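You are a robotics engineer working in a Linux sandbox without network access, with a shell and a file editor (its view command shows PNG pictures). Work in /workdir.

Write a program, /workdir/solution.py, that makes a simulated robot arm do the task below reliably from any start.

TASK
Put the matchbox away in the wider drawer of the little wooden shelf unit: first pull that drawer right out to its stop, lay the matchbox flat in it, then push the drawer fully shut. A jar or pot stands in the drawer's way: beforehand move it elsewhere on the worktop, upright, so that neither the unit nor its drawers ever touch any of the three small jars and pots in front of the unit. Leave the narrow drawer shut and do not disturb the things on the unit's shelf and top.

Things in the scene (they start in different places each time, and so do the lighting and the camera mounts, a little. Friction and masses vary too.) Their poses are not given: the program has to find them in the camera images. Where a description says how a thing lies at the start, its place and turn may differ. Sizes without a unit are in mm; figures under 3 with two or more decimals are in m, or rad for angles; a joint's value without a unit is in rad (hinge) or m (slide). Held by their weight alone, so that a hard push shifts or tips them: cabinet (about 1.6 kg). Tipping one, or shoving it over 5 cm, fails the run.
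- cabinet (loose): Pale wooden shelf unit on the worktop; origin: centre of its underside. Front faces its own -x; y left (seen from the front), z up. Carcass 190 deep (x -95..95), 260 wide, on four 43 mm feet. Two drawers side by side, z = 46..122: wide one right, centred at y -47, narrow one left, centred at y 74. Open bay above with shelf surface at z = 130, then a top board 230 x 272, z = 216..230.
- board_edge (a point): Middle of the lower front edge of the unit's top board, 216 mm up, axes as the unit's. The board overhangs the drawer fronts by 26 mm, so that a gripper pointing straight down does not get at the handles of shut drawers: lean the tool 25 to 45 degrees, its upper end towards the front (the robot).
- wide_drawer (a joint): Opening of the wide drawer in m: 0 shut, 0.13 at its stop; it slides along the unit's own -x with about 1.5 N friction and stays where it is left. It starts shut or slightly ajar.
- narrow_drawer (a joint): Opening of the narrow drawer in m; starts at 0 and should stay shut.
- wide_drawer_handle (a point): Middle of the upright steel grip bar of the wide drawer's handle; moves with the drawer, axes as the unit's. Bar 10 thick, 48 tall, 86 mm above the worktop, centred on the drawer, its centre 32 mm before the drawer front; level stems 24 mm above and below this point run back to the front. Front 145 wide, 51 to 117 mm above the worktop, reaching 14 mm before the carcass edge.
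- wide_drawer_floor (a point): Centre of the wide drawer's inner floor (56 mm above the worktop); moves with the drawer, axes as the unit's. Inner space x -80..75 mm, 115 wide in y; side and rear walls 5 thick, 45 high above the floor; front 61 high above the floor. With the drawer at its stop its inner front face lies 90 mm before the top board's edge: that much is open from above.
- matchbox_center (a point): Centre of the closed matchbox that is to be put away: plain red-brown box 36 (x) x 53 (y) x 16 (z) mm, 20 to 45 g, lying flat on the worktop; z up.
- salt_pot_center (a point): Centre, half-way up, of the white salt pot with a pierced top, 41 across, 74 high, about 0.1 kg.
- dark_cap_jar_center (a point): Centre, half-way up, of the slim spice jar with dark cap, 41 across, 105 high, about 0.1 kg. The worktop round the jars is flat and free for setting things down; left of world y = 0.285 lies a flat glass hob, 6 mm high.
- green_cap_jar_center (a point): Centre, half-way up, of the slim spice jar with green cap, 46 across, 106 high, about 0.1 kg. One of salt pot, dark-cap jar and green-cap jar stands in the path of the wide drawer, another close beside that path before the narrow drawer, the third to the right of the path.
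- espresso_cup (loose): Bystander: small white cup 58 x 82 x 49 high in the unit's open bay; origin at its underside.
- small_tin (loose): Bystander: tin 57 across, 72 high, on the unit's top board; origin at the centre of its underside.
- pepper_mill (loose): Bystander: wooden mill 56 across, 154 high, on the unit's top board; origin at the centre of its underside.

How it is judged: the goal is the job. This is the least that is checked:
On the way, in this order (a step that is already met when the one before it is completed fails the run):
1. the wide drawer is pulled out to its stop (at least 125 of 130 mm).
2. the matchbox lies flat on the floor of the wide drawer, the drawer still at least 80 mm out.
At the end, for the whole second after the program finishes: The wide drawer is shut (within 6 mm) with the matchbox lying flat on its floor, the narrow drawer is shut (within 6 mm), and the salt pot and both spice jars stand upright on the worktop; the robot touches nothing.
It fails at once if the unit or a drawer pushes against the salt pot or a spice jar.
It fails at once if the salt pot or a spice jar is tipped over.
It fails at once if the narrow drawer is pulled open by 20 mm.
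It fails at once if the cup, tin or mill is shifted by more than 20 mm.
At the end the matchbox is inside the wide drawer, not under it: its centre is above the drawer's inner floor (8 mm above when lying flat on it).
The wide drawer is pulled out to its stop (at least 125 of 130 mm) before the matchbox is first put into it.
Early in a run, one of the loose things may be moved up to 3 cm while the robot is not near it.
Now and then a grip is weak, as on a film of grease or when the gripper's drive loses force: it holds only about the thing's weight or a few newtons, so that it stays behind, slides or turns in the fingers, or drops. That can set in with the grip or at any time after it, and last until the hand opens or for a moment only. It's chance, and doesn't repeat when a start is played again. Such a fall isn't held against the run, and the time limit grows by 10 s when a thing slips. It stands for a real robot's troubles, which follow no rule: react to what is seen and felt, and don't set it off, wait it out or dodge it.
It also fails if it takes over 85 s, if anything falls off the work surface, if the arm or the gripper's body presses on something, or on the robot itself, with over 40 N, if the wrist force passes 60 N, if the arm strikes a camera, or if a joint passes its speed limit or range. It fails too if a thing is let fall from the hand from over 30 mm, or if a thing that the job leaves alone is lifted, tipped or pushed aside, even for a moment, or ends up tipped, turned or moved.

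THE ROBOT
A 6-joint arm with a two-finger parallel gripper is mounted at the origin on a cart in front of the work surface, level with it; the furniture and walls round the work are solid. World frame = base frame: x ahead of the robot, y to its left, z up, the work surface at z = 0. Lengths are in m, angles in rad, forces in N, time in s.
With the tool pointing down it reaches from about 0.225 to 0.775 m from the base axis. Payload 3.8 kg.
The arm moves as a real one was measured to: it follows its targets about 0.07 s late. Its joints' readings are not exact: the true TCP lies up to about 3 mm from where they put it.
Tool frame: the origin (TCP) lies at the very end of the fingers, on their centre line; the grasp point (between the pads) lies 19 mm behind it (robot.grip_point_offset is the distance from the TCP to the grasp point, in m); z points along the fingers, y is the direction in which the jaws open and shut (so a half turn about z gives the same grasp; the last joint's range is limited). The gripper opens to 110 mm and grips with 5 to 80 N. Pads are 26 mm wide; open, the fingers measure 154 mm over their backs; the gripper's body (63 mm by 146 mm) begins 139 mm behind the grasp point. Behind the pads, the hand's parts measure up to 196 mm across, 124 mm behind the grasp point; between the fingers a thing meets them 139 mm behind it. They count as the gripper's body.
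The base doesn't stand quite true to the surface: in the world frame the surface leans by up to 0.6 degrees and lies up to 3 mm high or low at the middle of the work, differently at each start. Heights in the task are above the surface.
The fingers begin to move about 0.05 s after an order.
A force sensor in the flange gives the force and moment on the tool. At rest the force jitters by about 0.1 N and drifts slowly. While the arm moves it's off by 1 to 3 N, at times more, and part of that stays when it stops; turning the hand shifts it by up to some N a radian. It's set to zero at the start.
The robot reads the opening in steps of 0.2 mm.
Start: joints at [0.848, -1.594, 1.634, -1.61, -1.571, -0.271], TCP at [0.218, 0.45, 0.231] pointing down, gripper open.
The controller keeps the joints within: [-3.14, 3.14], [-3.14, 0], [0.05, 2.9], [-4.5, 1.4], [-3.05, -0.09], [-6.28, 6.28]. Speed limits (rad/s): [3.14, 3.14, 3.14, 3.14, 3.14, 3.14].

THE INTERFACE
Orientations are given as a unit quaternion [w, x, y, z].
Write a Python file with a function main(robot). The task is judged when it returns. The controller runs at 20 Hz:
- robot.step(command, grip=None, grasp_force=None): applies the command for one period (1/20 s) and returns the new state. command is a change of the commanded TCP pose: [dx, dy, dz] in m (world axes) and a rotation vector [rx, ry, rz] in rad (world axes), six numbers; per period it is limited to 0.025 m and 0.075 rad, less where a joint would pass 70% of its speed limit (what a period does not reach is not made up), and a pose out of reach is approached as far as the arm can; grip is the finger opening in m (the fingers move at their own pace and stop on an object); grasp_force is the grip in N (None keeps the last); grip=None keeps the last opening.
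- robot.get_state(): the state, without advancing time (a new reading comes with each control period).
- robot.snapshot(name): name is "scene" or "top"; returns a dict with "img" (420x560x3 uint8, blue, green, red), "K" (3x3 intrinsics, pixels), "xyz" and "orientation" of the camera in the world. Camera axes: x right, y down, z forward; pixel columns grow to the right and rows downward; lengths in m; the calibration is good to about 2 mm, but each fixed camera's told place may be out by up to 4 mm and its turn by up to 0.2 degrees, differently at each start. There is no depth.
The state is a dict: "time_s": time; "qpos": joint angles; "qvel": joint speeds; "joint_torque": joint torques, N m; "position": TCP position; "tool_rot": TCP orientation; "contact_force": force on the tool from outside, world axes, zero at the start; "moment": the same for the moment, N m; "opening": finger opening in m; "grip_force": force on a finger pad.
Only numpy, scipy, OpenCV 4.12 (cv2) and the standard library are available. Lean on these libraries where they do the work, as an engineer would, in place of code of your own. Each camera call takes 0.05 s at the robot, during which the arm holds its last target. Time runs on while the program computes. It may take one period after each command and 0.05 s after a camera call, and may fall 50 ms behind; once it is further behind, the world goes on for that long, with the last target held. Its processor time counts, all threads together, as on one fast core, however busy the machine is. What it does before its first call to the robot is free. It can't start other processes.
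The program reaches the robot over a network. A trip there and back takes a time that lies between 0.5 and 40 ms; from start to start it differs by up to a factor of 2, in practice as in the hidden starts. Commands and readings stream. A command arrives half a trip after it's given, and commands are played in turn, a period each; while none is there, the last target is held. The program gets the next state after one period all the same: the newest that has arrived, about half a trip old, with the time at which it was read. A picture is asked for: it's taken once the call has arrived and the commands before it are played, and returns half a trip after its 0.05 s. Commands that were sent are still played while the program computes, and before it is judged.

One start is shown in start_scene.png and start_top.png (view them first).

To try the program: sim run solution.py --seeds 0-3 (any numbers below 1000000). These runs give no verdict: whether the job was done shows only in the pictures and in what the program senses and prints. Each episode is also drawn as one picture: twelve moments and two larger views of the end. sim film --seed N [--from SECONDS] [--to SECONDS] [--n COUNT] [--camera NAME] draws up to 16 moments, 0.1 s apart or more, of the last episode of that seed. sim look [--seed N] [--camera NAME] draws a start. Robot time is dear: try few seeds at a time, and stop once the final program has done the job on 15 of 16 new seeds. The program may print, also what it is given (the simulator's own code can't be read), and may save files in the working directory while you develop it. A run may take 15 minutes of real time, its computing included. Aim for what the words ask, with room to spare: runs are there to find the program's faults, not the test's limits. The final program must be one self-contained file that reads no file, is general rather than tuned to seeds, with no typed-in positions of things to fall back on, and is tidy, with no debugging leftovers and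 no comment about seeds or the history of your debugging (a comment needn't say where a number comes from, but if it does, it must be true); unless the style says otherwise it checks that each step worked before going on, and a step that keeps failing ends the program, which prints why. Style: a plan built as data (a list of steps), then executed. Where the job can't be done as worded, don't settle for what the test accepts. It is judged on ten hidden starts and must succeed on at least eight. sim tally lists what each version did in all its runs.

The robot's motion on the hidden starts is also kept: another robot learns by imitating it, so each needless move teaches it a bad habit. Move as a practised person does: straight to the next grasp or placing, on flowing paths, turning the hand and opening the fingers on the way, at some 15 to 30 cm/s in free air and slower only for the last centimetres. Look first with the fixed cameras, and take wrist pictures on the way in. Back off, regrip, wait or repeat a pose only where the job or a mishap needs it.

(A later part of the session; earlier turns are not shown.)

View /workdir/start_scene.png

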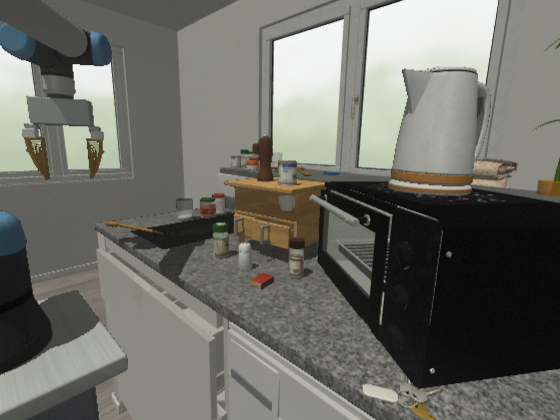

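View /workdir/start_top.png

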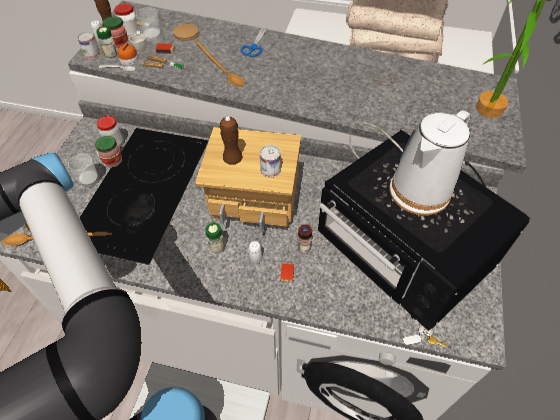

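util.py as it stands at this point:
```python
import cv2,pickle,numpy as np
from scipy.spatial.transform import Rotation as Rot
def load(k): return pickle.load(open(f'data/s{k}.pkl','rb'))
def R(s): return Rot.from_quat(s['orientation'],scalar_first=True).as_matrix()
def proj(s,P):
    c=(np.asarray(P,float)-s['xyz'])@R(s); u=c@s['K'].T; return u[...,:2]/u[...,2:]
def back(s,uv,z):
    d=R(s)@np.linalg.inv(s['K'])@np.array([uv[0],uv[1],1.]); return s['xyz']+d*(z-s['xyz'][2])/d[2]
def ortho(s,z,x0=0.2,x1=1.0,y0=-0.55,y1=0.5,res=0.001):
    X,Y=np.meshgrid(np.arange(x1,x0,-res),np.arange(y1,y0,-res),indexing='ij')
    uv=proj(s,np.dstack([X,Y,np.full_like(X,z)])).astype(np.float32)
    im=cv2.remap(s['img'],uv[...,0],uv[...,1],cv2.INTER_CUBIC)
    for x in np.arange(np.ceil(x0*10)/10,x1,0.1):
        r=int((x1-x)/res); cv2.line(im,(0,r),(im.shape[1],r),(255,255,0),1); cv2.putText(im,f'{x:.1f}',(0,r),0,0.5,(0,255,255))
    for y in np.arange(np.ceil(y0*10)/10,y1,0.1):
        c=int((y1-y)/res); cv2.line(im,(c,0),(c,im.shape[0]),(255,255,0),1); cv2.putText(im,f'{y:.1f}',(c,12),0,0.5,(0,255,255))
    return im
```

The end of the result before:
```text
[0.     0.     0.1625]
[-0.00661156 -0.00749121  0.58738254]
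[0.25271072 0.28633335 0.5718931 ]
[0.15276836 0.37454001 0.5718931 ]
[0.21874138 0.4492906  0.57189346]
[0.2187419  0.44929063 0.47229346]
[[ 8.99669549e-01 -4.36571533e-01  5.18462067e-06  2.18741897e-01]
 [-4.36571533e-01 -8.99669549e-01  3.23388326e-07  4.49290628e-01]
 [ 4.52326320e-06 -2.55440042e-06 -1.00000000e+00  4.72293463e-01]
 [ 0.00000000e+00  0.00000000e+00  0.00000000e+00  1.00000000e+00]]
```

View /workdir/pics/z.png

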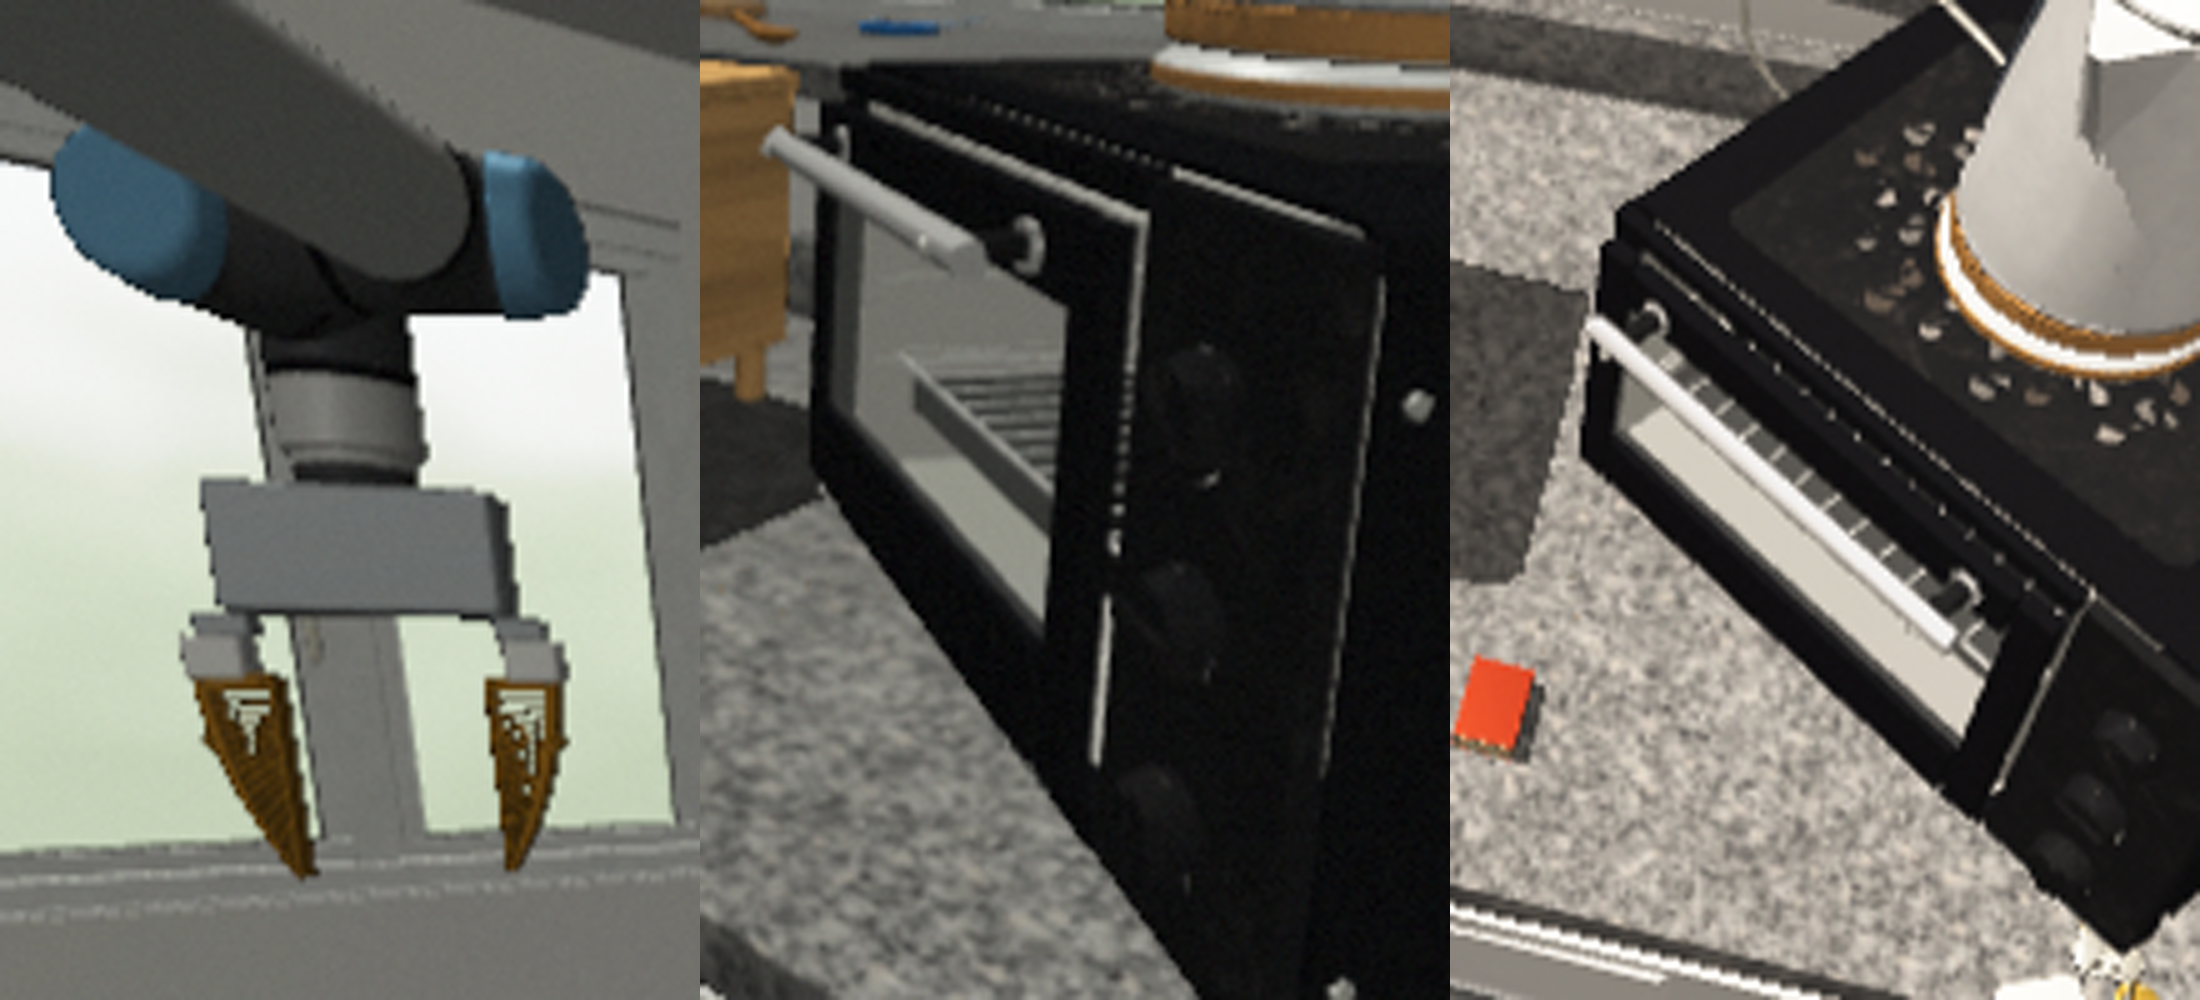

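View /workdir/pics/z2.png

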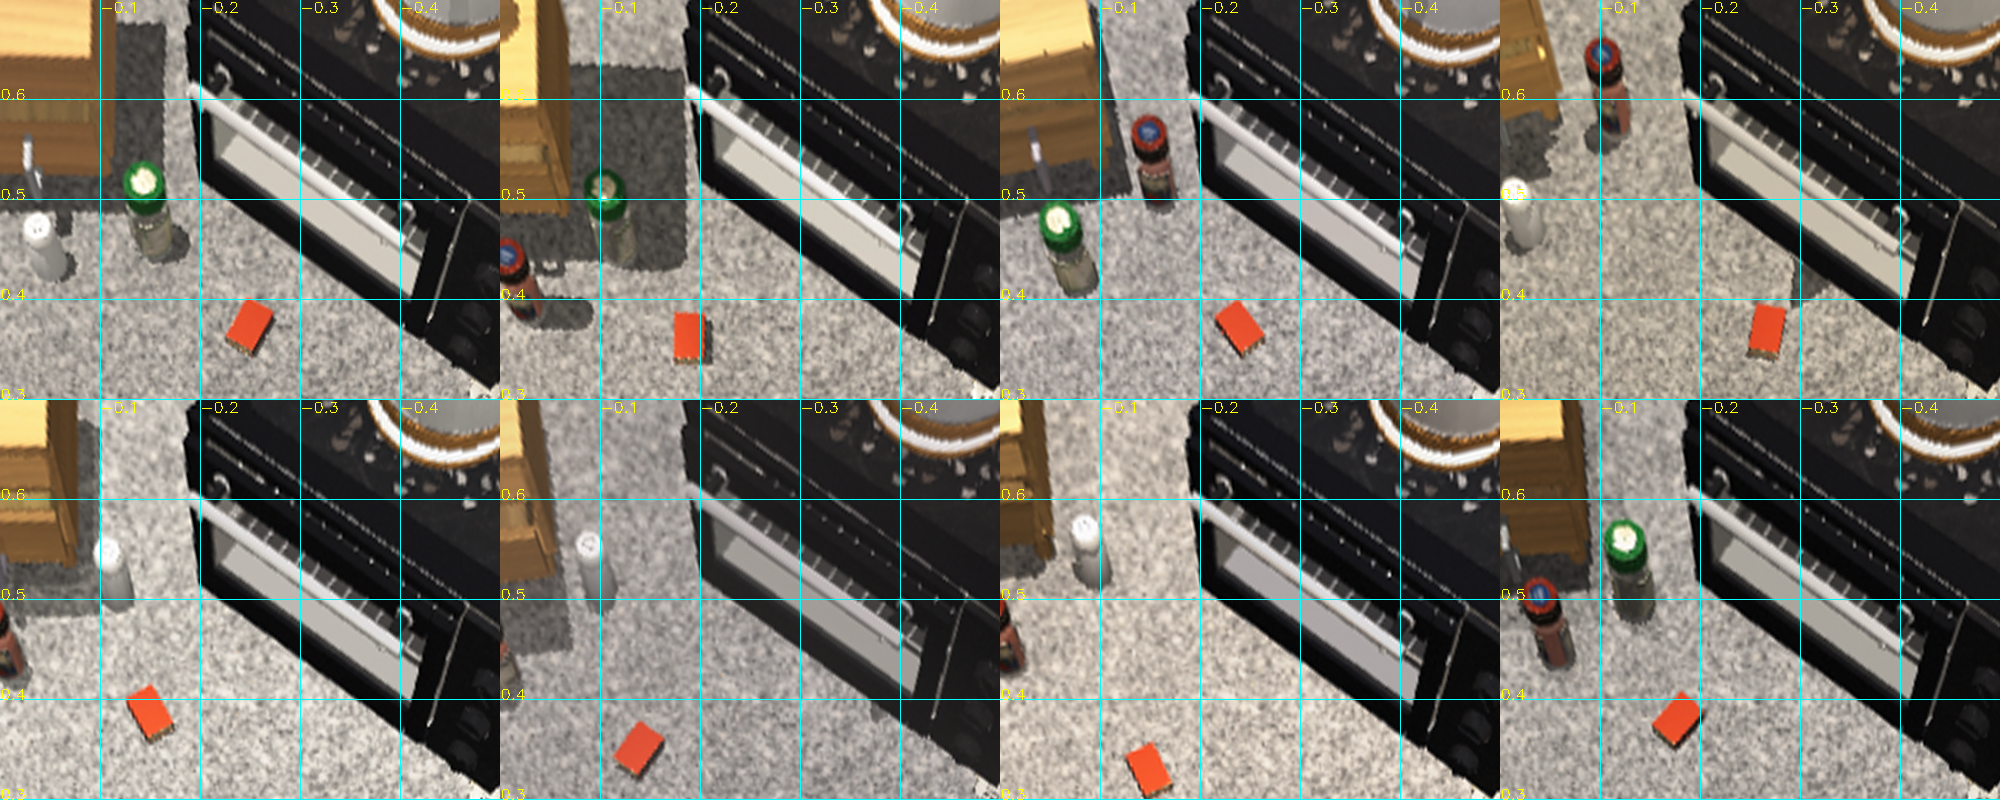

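```bash
cd /workdir; python3 -c "
from util import *
def tri(ss,uvs):
    A=np.zeros((3,3));b=np.zeros(3)
    for s,uv in zip(ss,uvs):
        d=R(s)@np.linalg.inv(s['K'])@np.array([*uv,1.]);d/=np.linalg.norm(d);M=np.eye(3)-np.outer(d,d);A+=M;b+=M@s['xyz']
    return np.linalg.solve(A,b)
d=load(1);ss=[d['scene'],d['top']]
f=lambda a,b:[(300+(a[0]-700)/5-.4,160+a[1]/5-.4),(300+(b[0]-1450)/5-.4,140+b[1]/5-.4)]
print(tri(ss,f((772,140),(1594,325))),tri(ss,f((968,255),(1950,640))),tri(ss,f((1145,215),(2092,595))),tri(ss,f((845,72),(1620,210))))
rows=[]
for k in (4,6,11,9):
    d=load(k);r=[]
    for cam,(y0,y1,x0,x1) in (('top',(195,275,175,310)),('scene',(200,280,200,335))):
        im=d[cam]['img'][y0:y1,x0:x1]
        g=np.log(cv2.cvtColor(im,cv2.COLOR_BGR2GRAY).astype(np.float32)+10)
        e=np.abs(cv2.Sobel(g,cv2.CV_32F,0,1,ksize=3))/8
        e=cv2.cvtColor(np.clip(e*3000,0,255).astype(np.uint8),cv2.COLOR_GRAY2BGR)
        r+=[im,e]
    rows.append(np.hstack(r))
cv2.imwrite('pics/z.png',cv2.resize(np.vstack(rows),None,fx=4,fy=4,interpolation=cv2.INTER_NEAREST))
"
```

View /workdir/pics/z.png

```text
[ 0.59006629 -0.18983346  0.21969463] [ 0.44285958 -0.39672034  0.21641768] [ 0.46688313 -0.45203131  0.23726389] [ 0.64798401 -0.19029216  0.25000306]
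```

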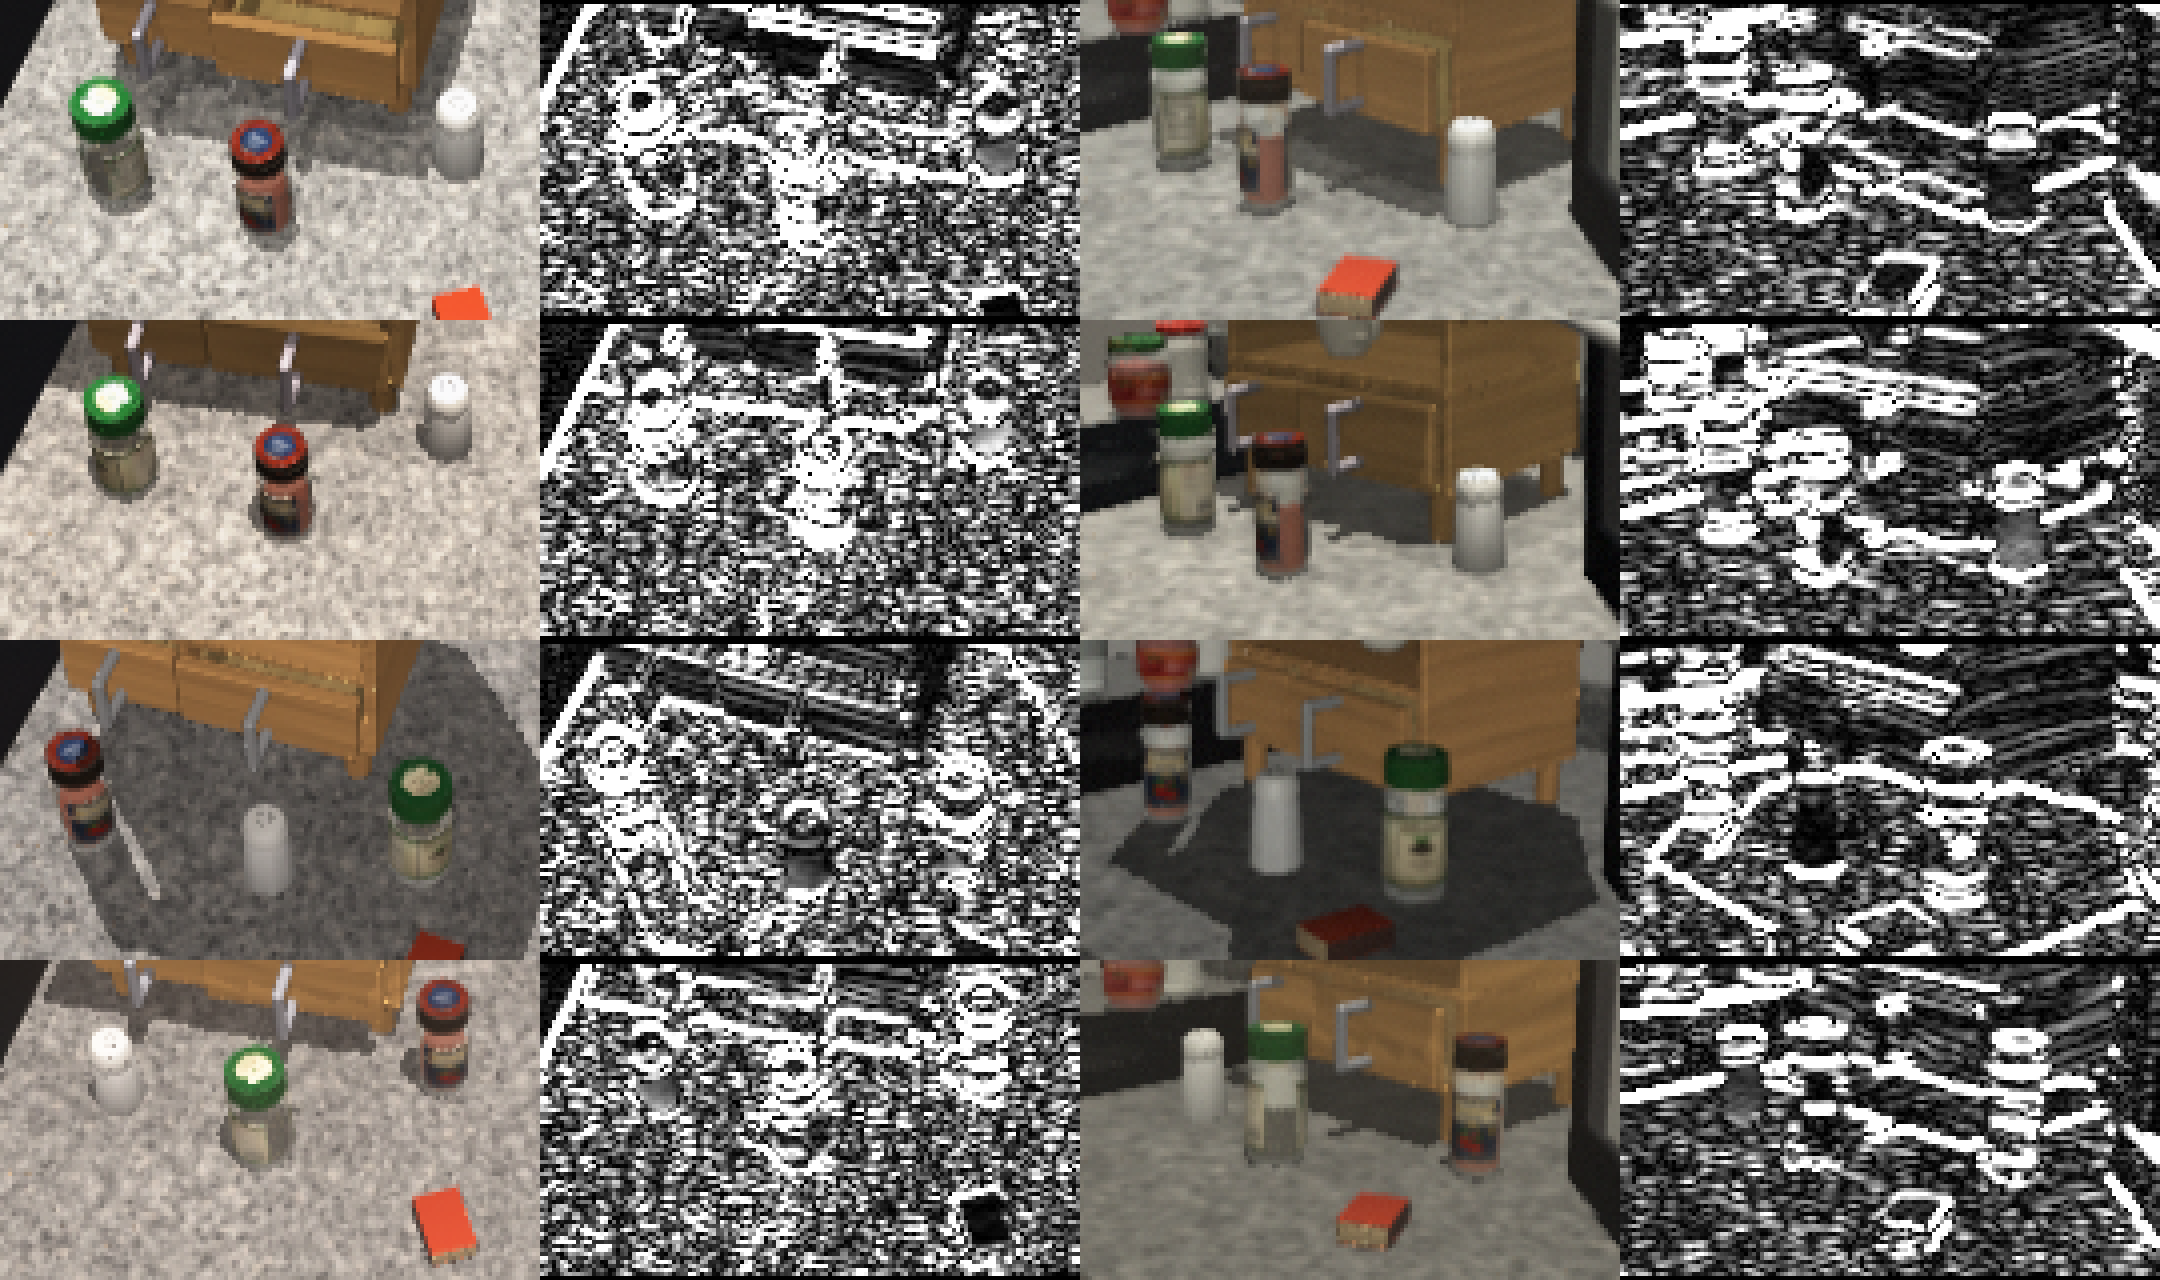

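```bash
cd /workdir; cat > p_head.py <<'E'
"""Put the matchbox away in the wide drawer of the shelf unit.

The job is a list of steps (PLAN, at the end). Each step has an action, which
checks its own outcome, and a remedy that is applied before it is tried again.
Lengths are in m, angles in rad, forces in N.
"""
from dataclasses import dataclass, field
from itertools import product

import cv2
import numpy as np
from scipy.spatial.transform import Rotation

cv2.setNumThreads(1)

# The shelf unit in its own frame, wide drawer shut.
BOARD_X, BOARD_Y, BOARD_Z = (-0.135, 0.095), (-0.136, 0.136), (0.216, 0.230)
CARCASS = ((-0.095, 0.095), (-0.130, 0.130), (0.043, 0.216))
DRAWER_Y = -0.047
DRAWER_FRONT = ((-0.109, -0.095), (DRAWER_Y - 0.0725, DRAWER_Y + 0.0725), (0.051, 0.117))
DRAWER_BODY = ((-0.095, 0.065), (DRAWER_Y - 0.0625, DRAWER_Y + 0.0625), (0.051, 0.101))
FLOOR_Z = 0.056
HANDLE_X, HANDLE_Z = -0.141, 0.086
TRAVEL = 0.130

BOX_LENGTH, BOX_WIDTH, BOX_HEIGHT = 0.053, 0.036, 0.016

# Fixed furniture: the worktop between its front edge, the hob and the toaster oven.
WORKTOP_X, WORKTOP_Y = (0.350, 0.760), (-0.380, 0.285)
OVEN_HANDLE = np.array([[0.590, -0.190, 0.218], [0.443, -0.397, 0.218]])
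OVEN_FRONT = np.array([[0.630, -0.190], [0.400, -0.515]])
OVEN_HEIGHT = 0.255


class StepFailed(Exception):
    """A step's check showed that it did not work."""


def turn(yaw):
    c, s = np.cos(yaw), np.sin(yaw)
    return np.array([[c, -s, 0.0], [s, c, 0.0], [0.0, 0.0, 1.0]])


def to_world(pose, points):
    """Points given in the frame of a pose (x, y, yaw) on the worktop."""
    return np.asarray(points, float) @ turn(pose[2]).T + (pose[0], pose[1], 0.0)


def to_local(pose, points):
    return (np.asarray(points, float) - (pose[0], pose[1], 0.0)) @ turn(pose[2])


def wrap(angle, period):
    return (angle + period / 2) % period - period / 2


def corners(box):
    return np.array(list(product(*box)))


def pulled(box, opening):
    """A part of the wide drawer at the given opening."""
    return (np.subtract(box[0], opening), *box[1:])

E
cat > p_vis.py <<'E'

# ---------------------------------------------------------------- seeing

def ramp(values, low, high):
    return np.clip((values - low) / (high - low), 0.0, 1.0)


class View:
    """One calibrated picture, with maps (0..1) of the colours that matter."""

    def __init__(self, shot):
        self.origin = np.asarray(shot["xyz"], float)
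        rotation = Rotation.from_quat(shot["orientation"], scalar_first=True).as_matrix()
        self.matrix = np.asarray(shot["K"], float) @ rotation.T
        work = self.project(corners(((WORKTOP_X[0], 0.9), WORKTOP_Y, (0.0, 0.25))))
        (u0, v0), (u1, v1) = np.maximum(work.min(0), 0).astype(int), work.max(0).astype(int)
        self.matrix = np.array([[1, 0, -u0], [0, 1, -v0], [0, 0, 1]]) @ self.matrix
        self.image = shot["img"][v0:v1, u0:u1].astype(np.float32)
        self.hidden = np.zeros(self.image.shape[:2], np.float32)

        b, g, r = cv2.split(self.image)
        top, grey = np.maximum(np.maximum(b, g), r) + 8, (b + g + r) / 3
        log_grey = np.log(grey + 10)
        neutral = ramp((top - 8 - np.minimum(np.minimum(b, g), r)) / top, 0.28, 0.18)
        speckle = cv2.blur(np.abs(cv2.Sobel(log_grey, cv2.CV_32F, 0, 2)), (3, 3))
        wood = ramp((r - b) / top, 0.22, 0.36) * ramp((g - b) / top, 0.10, 0.20)
        self.maps = {
            "wood": wood,
            "board": wood * r / 255,
            "red": ramp((r - g) / top, 0.30, 0.55) * ramp((g - b) / top, 0.30, 0.22),
            "green": ramp((g - np.maximum(r, b)) / top, 0.08, 0.30),
            "blue": ramp((b - r) / top, 0.08, 0.30),
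            "dark": ramp(grey, 75, 45),
            "plain": neutral * ramp(grey, 45, 75) * ramp(speckle, 0.22, 0.06),
            "white": neutral * ramp(log_grey - cv2.blur(log_grey, (25, 25)), 0.0, 0.3),
        }

    def project(self, points):
        pixels = (points - self.origin) @ self.matrix.T
        return pixels[..., :2] / pixels[..., 2:]

    def on_plane(self, pixels, height):
        """Where the rays through the pixels meet a level plane."""
        pixels = np.asarray(pixels, float)
        rays = np.concatenate([pixels, np.ones_like(pixels[..., :1])], -1) @ np.linalg.inv(self.matrix).T
        return self.origin + rays * (height - self.origin[2]) / rays[..., 2:]

    @staticmethod
    def read(image, pixels):
        rows = pixels.reshape(-1, pixels.shape[-2], 2).astype(np.float32)
        values = cv2.remap(image, rows, None, cv2.INTER_LINEAR)
        return values.reshape(pixels.shape[:-1] + image.shape[2:])

    def sample(self, name, points):
        return self.read(self.maps[name], self.project(points))

    def hides(self, points):
        """Share of the points that the robot covers."""
        return float(self.read(self.hidden, self.project(points)).mean())

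    def mask_out(self, rods):
        """Blank out the robot, given as rods (end, end, radius)."""
        focal = np.linalg.norm(np.cross(self.matrix[0], self.matrix[2]))
        for a, b, radius in rods:
            for centre in np.linspace(a, b, 2 + int(2 * np.linalg.norm(b - a) / radius)):
                ray = centre - self.origin
                depth = ray @ self.matrix[2]
                if depth > radius:
                    size = focal * radius * np.linalg.norm(ray) / depth ** 2
                    cv2.circle(self.hidden, self.project(centre).round().astype(int), int(size) + 1, 1.0, -1)
        for image in self.maps.values():
            image *= 1 - self.hidden


def grid(*axes):
    return np.stack(np.meshgrid(*axes, indexing="ij"), -1).reshape(-1, len(axes))


def placed(poses, points):
    """The points in the world for each of many poses (x, y, yaw)."""
    c, s = np.cos(poses[:, 2:]), np.sin(poses[:, 2:])
    x, y, z = points.T
    return np.stack([poses[:, :1] + c * x - s * y, poses[:, 1:2] + s * x + c * y, z + 0 * c], -1)


def fit_rectangle(view, name, xs, ys, height, guess, steps):
    """Pose of a level rectangle that stands out in a colour map, and its contrast."""
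    t = np.linspace(0.05, 0.95, 20)[:, None]
    corner = np.array([[xs[0], ys[0]], [xs[1], ys[0]], [xs[1], ys[1]], [xs[0], ys[1]]])
    edge = np.vstack([a + t * (b - a) for a, b in zip(corner, np.roll(corner, -1, 0))])
    outward = np.repeat([[0, -1], [1, 0], [0, 1], [-1, 0]], len(t), 0)
    pose, radius = np.array(guess, float), (ys[1] - ys[0]) / 2
    for step in steps:
        poses = pose + grid(*[np.arange(-2, 3) * step] * 3) * (1, 1, 1 / radius)
        inner, outer = (
            view.sample(name, placed(poses, np.insert(edge + side * max(step, 0.002) * outward, 2, height, 1)))
            for side in (-1, 1))
        contrast = (inner - outer).mean(1)
        pose = poses[contrast.argmax()]
    return pose, contrast.max()


def blobs(view, name, height):
    """Patches of a colour, each as points on a level plane."""
    count, labels, stats, _ = cv2.connectedComponentsWithStats((view.maps[name] > 0.5).astype(np.uint8))
    for index in 1 + np.argsort(-stats[1:, cv2.CC_STAT_AREA]):
        if stats[index, cv2.CC_STAT_AREA] >= 40:
            yield view.on_plane(np.argwhere(labels == index)[:, ::-1], height)


def find_unit(top, guess=None):
    """Pose of the shelf unit from the outline of its top board, or None."""
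    steps = (0.008, 0.004, 0.002, 0.001, 0.0004)
    if guess is None:
        wood = next(blobs(top, "wood", BOARD_Z[1]), None)
        if wood is None:
            return None
        guesses = []
        for yaw in np.radians(np.arange(-30, 31, 10)):
            rear, left, _ = np.percentile(wood @ turn(yaw), 97, axis=0)
            guesses.append(to_world((0, 0, yaw), (rear - BOARD_X[1], left - BOARD_Y[1], 0)) + (0, 0, yaw))
        guess = max((fit_rectangle(top, "board", BOARD_X, BOARD_Y, BOARD_Z[1], g, (0.012,)) for g in guesses),
                    key=lambda fit: fit[1])[0]
    else:
        steps = (0.016,) + steps
    pose, contrast = fit_rectangle(top, "board", BOARD_X, BOARD_Y, BOARD_Z[1], guess, steps)
    return pose if contrast > 0.2 else None


@dataclass(frozen=True)
class JarKind:
    name: str
    profile: tuple      # (height, radius) pairs, from the base up
    marks: tuple        # (colour, towards the camera, sideways, height)

    @property
    def height(self):
        return self.profile[-1][0]

    @property
    def radius(self):
        return max(radius for _, radius in self.profile)


def ring(colour, radius, height):
    return tuple((colour, radius * np.cos(a), radius * np.sin(a), height) for a in np.arange(6) * np.pi / 3)


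def patch(colour, radius, heights):
    return tuple((colour, radius * np.cos(a), radius * np.sin(a), z) for a in (-0.5, 0, 0.5) for z in heights)


JARS = (
    JarKind("green-cap jar", ((0.002, 0.022), (0.060, 0.023), (0.104, 0.022), (0.106, 0.020)),
            ring("green", 0.018, 0.106) + patch("green", 0.022, (0.090, 0.099))),
    JarKind("dark-cap jar", ((0.002, 0.020), (0.060, 0.0205), (0.103, 0.0195), (0.105, 0.018)),
            ring("red", 0.016, 0.105) + ring("blue", 0.006, 0.105) + patch("dark", 0.020, (0.090, 0.097))),
    JarKind("salt pot", ((0.002, 0.020), (0.015, 0.0205), (0.068, 0.016), (0.074, 0.009)),
            ring("white", 0.009, 0.073) + patch("plain", 0.019, (0.015, 0.027, 0.039))),
)


def mark_score(view, kind, spots):
    """How well a jar's colours fit at each of the spots (x, y)."""
    towards = view.origin[:2] - spots
    poses = np.column_stack([spots, np.arctan2(towards[:, 1], towards[:, 0])])
    return sum(view.sample(colour, placed(poses, np.array([m[1:] for m in kind.marks if m[0] == colour]))).sum(1)
               for colour in {m[0] for m in kind.marks}) / len(kind.marks)


def jar_surface(kind, spot):
    angles = np.arange(24) * np.pi / 12
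    return np.array([(spot[0] + r * np.cos(a), spot[1] + r * np.sin(a), z) for z, r in kind.profile for a in angles])


def fit_outline(view, kind, spot, reach=3.0):
    """The place near a spot at which the jar's outline fits the picture best."""
    hull = cv2.convexHull(view.project(jar_surface(kind, spot)).astype(np.float32))[:, 0]
    hull = np.vstack([hull, hull[:1]])
    along = np.r_[0, np.cumsum(np.linalg.norm(np.diff(hull, axis=0), axis=1))]
    stations = np.linspace(0, along[-1], 72, endpoint=False)
    outline = np.column_stack([np.interp(stations, along, hull[:, i]) for i in (0, 1)])
    normal = (np.roll(outline, -1, 0) - np.roll(outline, 1, 0))[:, ::-1] * (1, -1)
    normal *= 0.8 / np.linalg.norm(normal, axis=1, keepdims=True)
    shift = np.zeros(2)
    for span, step in ((reach, 0.75), (0.6, 0.15)):
        shifts = shift + grid(*[np.arange(-span, span + 1e-6, step)] * 2)
        a, b = (np.log(view.read(view.image, outline + side * normal + shifts[:, None]) + 20) for side in (-1, 1))
        jumps = np.linalg.norm((a - b).reshape(len(shifts), -1, 4, 3).mean(2), axis=-1)
        shift = shifts[np.sqrt(jumps).mean(1).argmax()]
    middle = kind.height / 2
    return view.on_plane(view.project(np.r_[spot, middle]) + shift, middle)[:2]
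E
cat > t1.py <<'E'
exec(open('p_head.py').read()+open('p_vis.py').read())
import time,sys
from util import load
np.set_printoptions(precision=1,suppress=True,linewidth=200)
ims=[]
for k in range(12):
    d=load(k); t=time.process_time()
    top,sc=View(d['top']),View(d['scene']); t1=time.process_time()
    u=find_unit(top); t2=time.process_time()
    print(k,'unit',u*(1e3,1e3,57.3),round(fit_rectangle(top,'board',BOARD_X,BOARD_Y,.23,u,(.0004,))[1],2),round(t1-t,3),round(t2-t1,3))
    spots=grid(np.arange(.37,.76,.005),np.arange(-.3,.28,.005))
    l=to_local(u,np.insert(spots,2,0,1)); spots=spots[(l[:,0]<-.11)|(abs(l[:,1])>.14)]
    pts={'t':[to_world(u,corners((BOARD_X,BOARD_Y,(.23,))))],'s':[to_world(u,corners((BOARD_X,BOARD_Y,(.23,)))),to_world(u,corners(DRAWER_FRONT))]}
    for kind in JARS:
        t=time.process_time()
        a,b=mark_score(top,kind,spots),mark_score(sc,kind,spots); s=a+.5*b
        p=spots[s.argmax()]; far=np.linalg.norm(spots-p,axis=1)>.035
        pt,ps=fit_outline(top,kind,p),fit_outline(sc,kind,p)
        r=(pt-sc.origin[:2]);r/=np.linalg.norm(r)
        print('   %14s'%kind.name,'%.2f %.2f second %.2f (top-only %.2f %.2f)'%(a[s.argmax()],b[s.argmax()],s[far].max()-s.max(),a[~far].max(),a[far].max()),to_local(u,np.r_[pt,0])[:2]*1e3,'coarse',(p-pt)*1e3,'scene depth,lat',np.array([(ps-pt)@r,np.cross(np.r_[r,0],np.r_[ps-pt,0])[2]])*1e3,round(time.process_time()-t,3))
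        pts['t'].append(jar_surface(kind,pt));pts['s'].append(jar_surface(kind,ps))
    row=[]
    for v,key in((top,'t'),(sc,'s')):
        c=v.project(to_world(u,(-.13,0,.1))).astype(int)-(70,75 if key=='t' else 60)
        im=cv2.resize(v.image[max(c[1],0):,c[0]:][:130,:150].astype(np.uint8),None,fx=4,fy=4,interpolation=cv2.INTER_CUBIC);c[1]=max(c[1],0)
        for P in pts[key]:
            h=cv2.convexHull((((v.project(P)-c+.5)*4-.5)*8).astype(np.int32)); cv2.polylines(im,[h],True,(255,0,255),1,cv2.LINE_AA,3)
        row.append(im)
    ims.append(np.hstack(row))
cv2.imwrite('pics/z.png',np.vstack([np.hstack([ims[a],ims[b]]) for a,b in((0,4),(6,9),(11,3))]))
E
python3 t1.py
```

View /workdir/pics/z.png

```text
0 unit [755.6  38.1  -1.1] 0.53 0.013 0.024
    green-cap jar 1.00 0.88 second -0.91 (top-only 1.00 0.34) [-172.6 -175.6] coarse [5.4 4.1] scene depth,lat [14.4  0.4] 0.031
     dark-cap jar 0.89 0.24 second -0.45 (top-only 0.89 0.38) [-190.6   81.8] coarse [-1.6  1.3] scene depth,lat [-4.6  4.6] 0.032
         salt pot 0.97 0.97 second -0.50 (top-only 0.97 0.76) [-194.3  -48.2] coarse [-0.4  1.3] scene depth,lat [18.6  4.5] 0.035
1 unit [706.2  92.9   0.4] 0.43 0.009 0.02
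    green-cap jar 0.99 0.52 second -0.73 (top-only 0.99 0.32) [-128.4 -177.4] coarse [1.1 0.3] scene depth,lat [-9.6  7. ] 0.027
     dark-cap jar 0.96 0.38 second -0.58 (top-only 0.96 0.33) [-200.9  -70.5] coarse [-0.8 -1.2] scene depth,lat [-3.3  6.5] 0.035
         salt pot 0.95 0.98 second -0.44 (top-only 0.96 0.71) [-200.5   75. ] coarse [-0.3  3.3] scene depth,lat [10.8  6.7] 0.026
2 unit [736.   59.1  11.6] 0.54 0.006 0.022
    green-cap jar 0.99 0.64 second -0.77 (top-only 0.99 0.32) [-212.8  -55.9] coarse [6.2 3.3] scene depth,lat [-7.9  0.2] 0.027
     dark-cap jar 0.95 0.54 second -0.60 (top-only 0.95 0.38) [-132.3 -171.3] coarse [-0.7  0.3] scene depth,lat [-7.1  1.8] 0.034
         salt pot 0.78 0.89 second -0.34 (top-only 0.78 0.67) [-212.4   70.9] coarse [-3.7 -0.9] scene depth,lat [-4.3  1.2] 0.033
3 unit [781.2 122.8  18.8] 0.53 0.008 0.022
    green-cap jar 0.95 0.74 second -0.81 (top-only 0.99 0.31) [-221.7   79.8] coarse [ 4.4 -1.8] scene depth,lat [-0.2 -9.8] 0.028
     dark-cap jar 0.90 0.35 second -0.54 (top-only 0.90 0.33) [-121.6 -178.4] coarse [1.2 0.3] scene depth,lat [-5.9 -7.8] 0.032
         salt pot 0.93 0.93 second -0.57 (top-only 0.93 0.73) [-207.4  -37.3] coarse [ 3.  -0.5] scene depth,lat [ 4.1 -5.9] 0.032
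4 unit [760.5  82.    0.3] 0.44 0.006 0.019
    green-cap jar 1.00 0.79 second -0.85 (top-only 1.00 0.36) [-208.8   77.6] coarse [8.7 6.5] scene depth,lat [-2.8 -2.6] 0.026
     dark-cap jar 0.87 0.45 second -0.54 (top-only 0.87 0.34) [-206.4  -38. ] coarse [0.6 2. ] scene depth,lat [-8.7  2.2] 0.034
         salt pot 0.97 0.98 second -0.61 (top-only 0.97 0.73) [-120.9 -167.4] coarse [4.4 1. ] scene depth,lat [23.8  0.1] 0.031
5 unit [737.5 119.9   6.9] 0.5 0.007 0.02
    green-cap jar 0.86 0.78 second -0.65 (top-only 0.86 0.32) [-221.5   60.3] coarse [4.6 2. ] scene depth,lat [26.7 -1.1] 0.024
     dark-cap jar 0.92 0.33 second -0.53 (top-only 0.92 0.39) [-203.   -44.7] coarse [-1.4 -1. ] scene depth,lat [-7.8  2.4] 0.029
         salt pot 0.97 1.00 second -0.67 (top-only 0.97 0.65) [-109.4 -170.1] coarse [0.5 2.2] scene depth,lat [17.2  1.6] 0.026
6 unit [766.4 116.2   4.4] 0.52 0.007 0.021
    green-cap jar 1.00 0.88 second -0.90 (top-only 1.00 0.31) [-190.4   76.4] coarse [4.3 2.1] scene depth,lat [ 6.2 -1.9] 0.023
     dark-cap jar 0.88 0.58 second -0.57 (top-only 0.88 0.37) [-208.5  -58.2] coarse [-2.9 -2.3] scene depth,lat [-2.3 -0.1] 0.029
         salt pot 0.79 1.00 second -0.37 (top-only 0.79 0.69) [-108.5 -166.8] coarse [-0.8 -1.7] scene depth,lat [ 5.6 -0.7] 0.03
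7 unit [765.6  75.4   3.5] 0.53 0.006 0.02
    green-cap jar 0.95 0.76 second -0.82 (top-only 0.95 0.32) [-144.  -176.3] coarse [-2.7 -0.6] scene depth,lat [-9.6  0.9] 0.031
     dark-cap jar 0.95 0.55 second -0.68 (top-only 0.95 0.45) [-198.5  -78.6] coarse [-2.3  0.3] scene depth,lat [-20.7   1.2] 0.034
         salt pot 0.77 0.97 second -0.37 (top-only 0.77 0.70) [-205.5   69.9] coarse [-1.1  2.5] scene depth,lat [12.2  2.2] 0.03
8 unit [756.9 113.7  15.5] 0.56 0.006 0.024
    green-cap jar 0.94 0.85 second -0.85 (top-only 0.94 0.34) [-213.6  -57.4] coarse [ 3.7 -1.4] scene depth,lat [ 2.9 -1.9] 0.032
     dark-cap jar 0.89 0.47 second -0.55 (top-only 0.89 0.41) [-201.8   66.5] coarse [0.3 1.1] scene depth,lat [9.4 1.7] 0.03
         salt pot 0.82 0.97 second -0.38 (top-only 0.82 0.75) [-155.5 -171. ] coarse [ 2.3 -2.4] scene depth,lat [14.2  1.8] 0.03
9 unit [789.4 101.5   1.5] 0.47 0.006 0.019
    green-cap jar 0.97 0.72 second -0.80 (top-only 0.97 0.26) [-215.4  -44.3] coarse [-0.2 -1.5] scene depth,lat [16.7  0.2] 0.028
     dark-cap jar 0.76 0.30 second -0.40 (top-only 0.76 0.33) [-120.1 -169. ] coarse [-3.8  0.6] scene depth,lat [11.8  1.7] 0.036
         salt pot 0.96 0.97 second -0.62 (top-only 0.96 0.72) [-184.9   82.9] coarse [-7.3  0.5] scene depth,lat [31.3  4.2] 0.029
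10 unit [753.2 106.   15.8] 0.55 0.007 0.019
    green-cap jar 0.97 0.84 second -0.86 (top-only 0.97 0.32) [-207.5  -76.2] coarse [5.8 3.8] scene depth,lat [5.7 2.7] 0.03
     dark-cap jar 0.91 0.63 second -0.66 (top-only 0.91 0.38) [-126.4 -179.3] coarse [-5.3  1. ] scene depth,lat [-28.4   6.4] 0.032
         salt pot 0.98 0.97 second -0.56 (top-only 0.98 0.72) [-191.1   73.5] coarse [-4.3  0.3] scene depth,lat [13.3  9.7] 0.025
11 unit [718.4 115.7  -0.6] 0.39 0.007 0.022
    green-cap jar 0.94 0.65 second -0.71 (top-only 0.94 0.35) [-149.3 -180.8] coarse [ 2.7 -1.5] scene depth,lat [-5.4 -2.6] 0.029
     dark-cap jar 0.88 0.36 second -0.53 (top-only 0.88 0.40) [-197.7   69.5] coarse [-1.4  2.8] scene depth,lat [31.6 -4. ] 0.031
         salt pot 0.97 0.67 second -0.36 (top-only 0.97 0.76) [-192.   -74.8] coarse [-0.6  2.1] scene depth,lat [-16.   -2.6] 0.031
```

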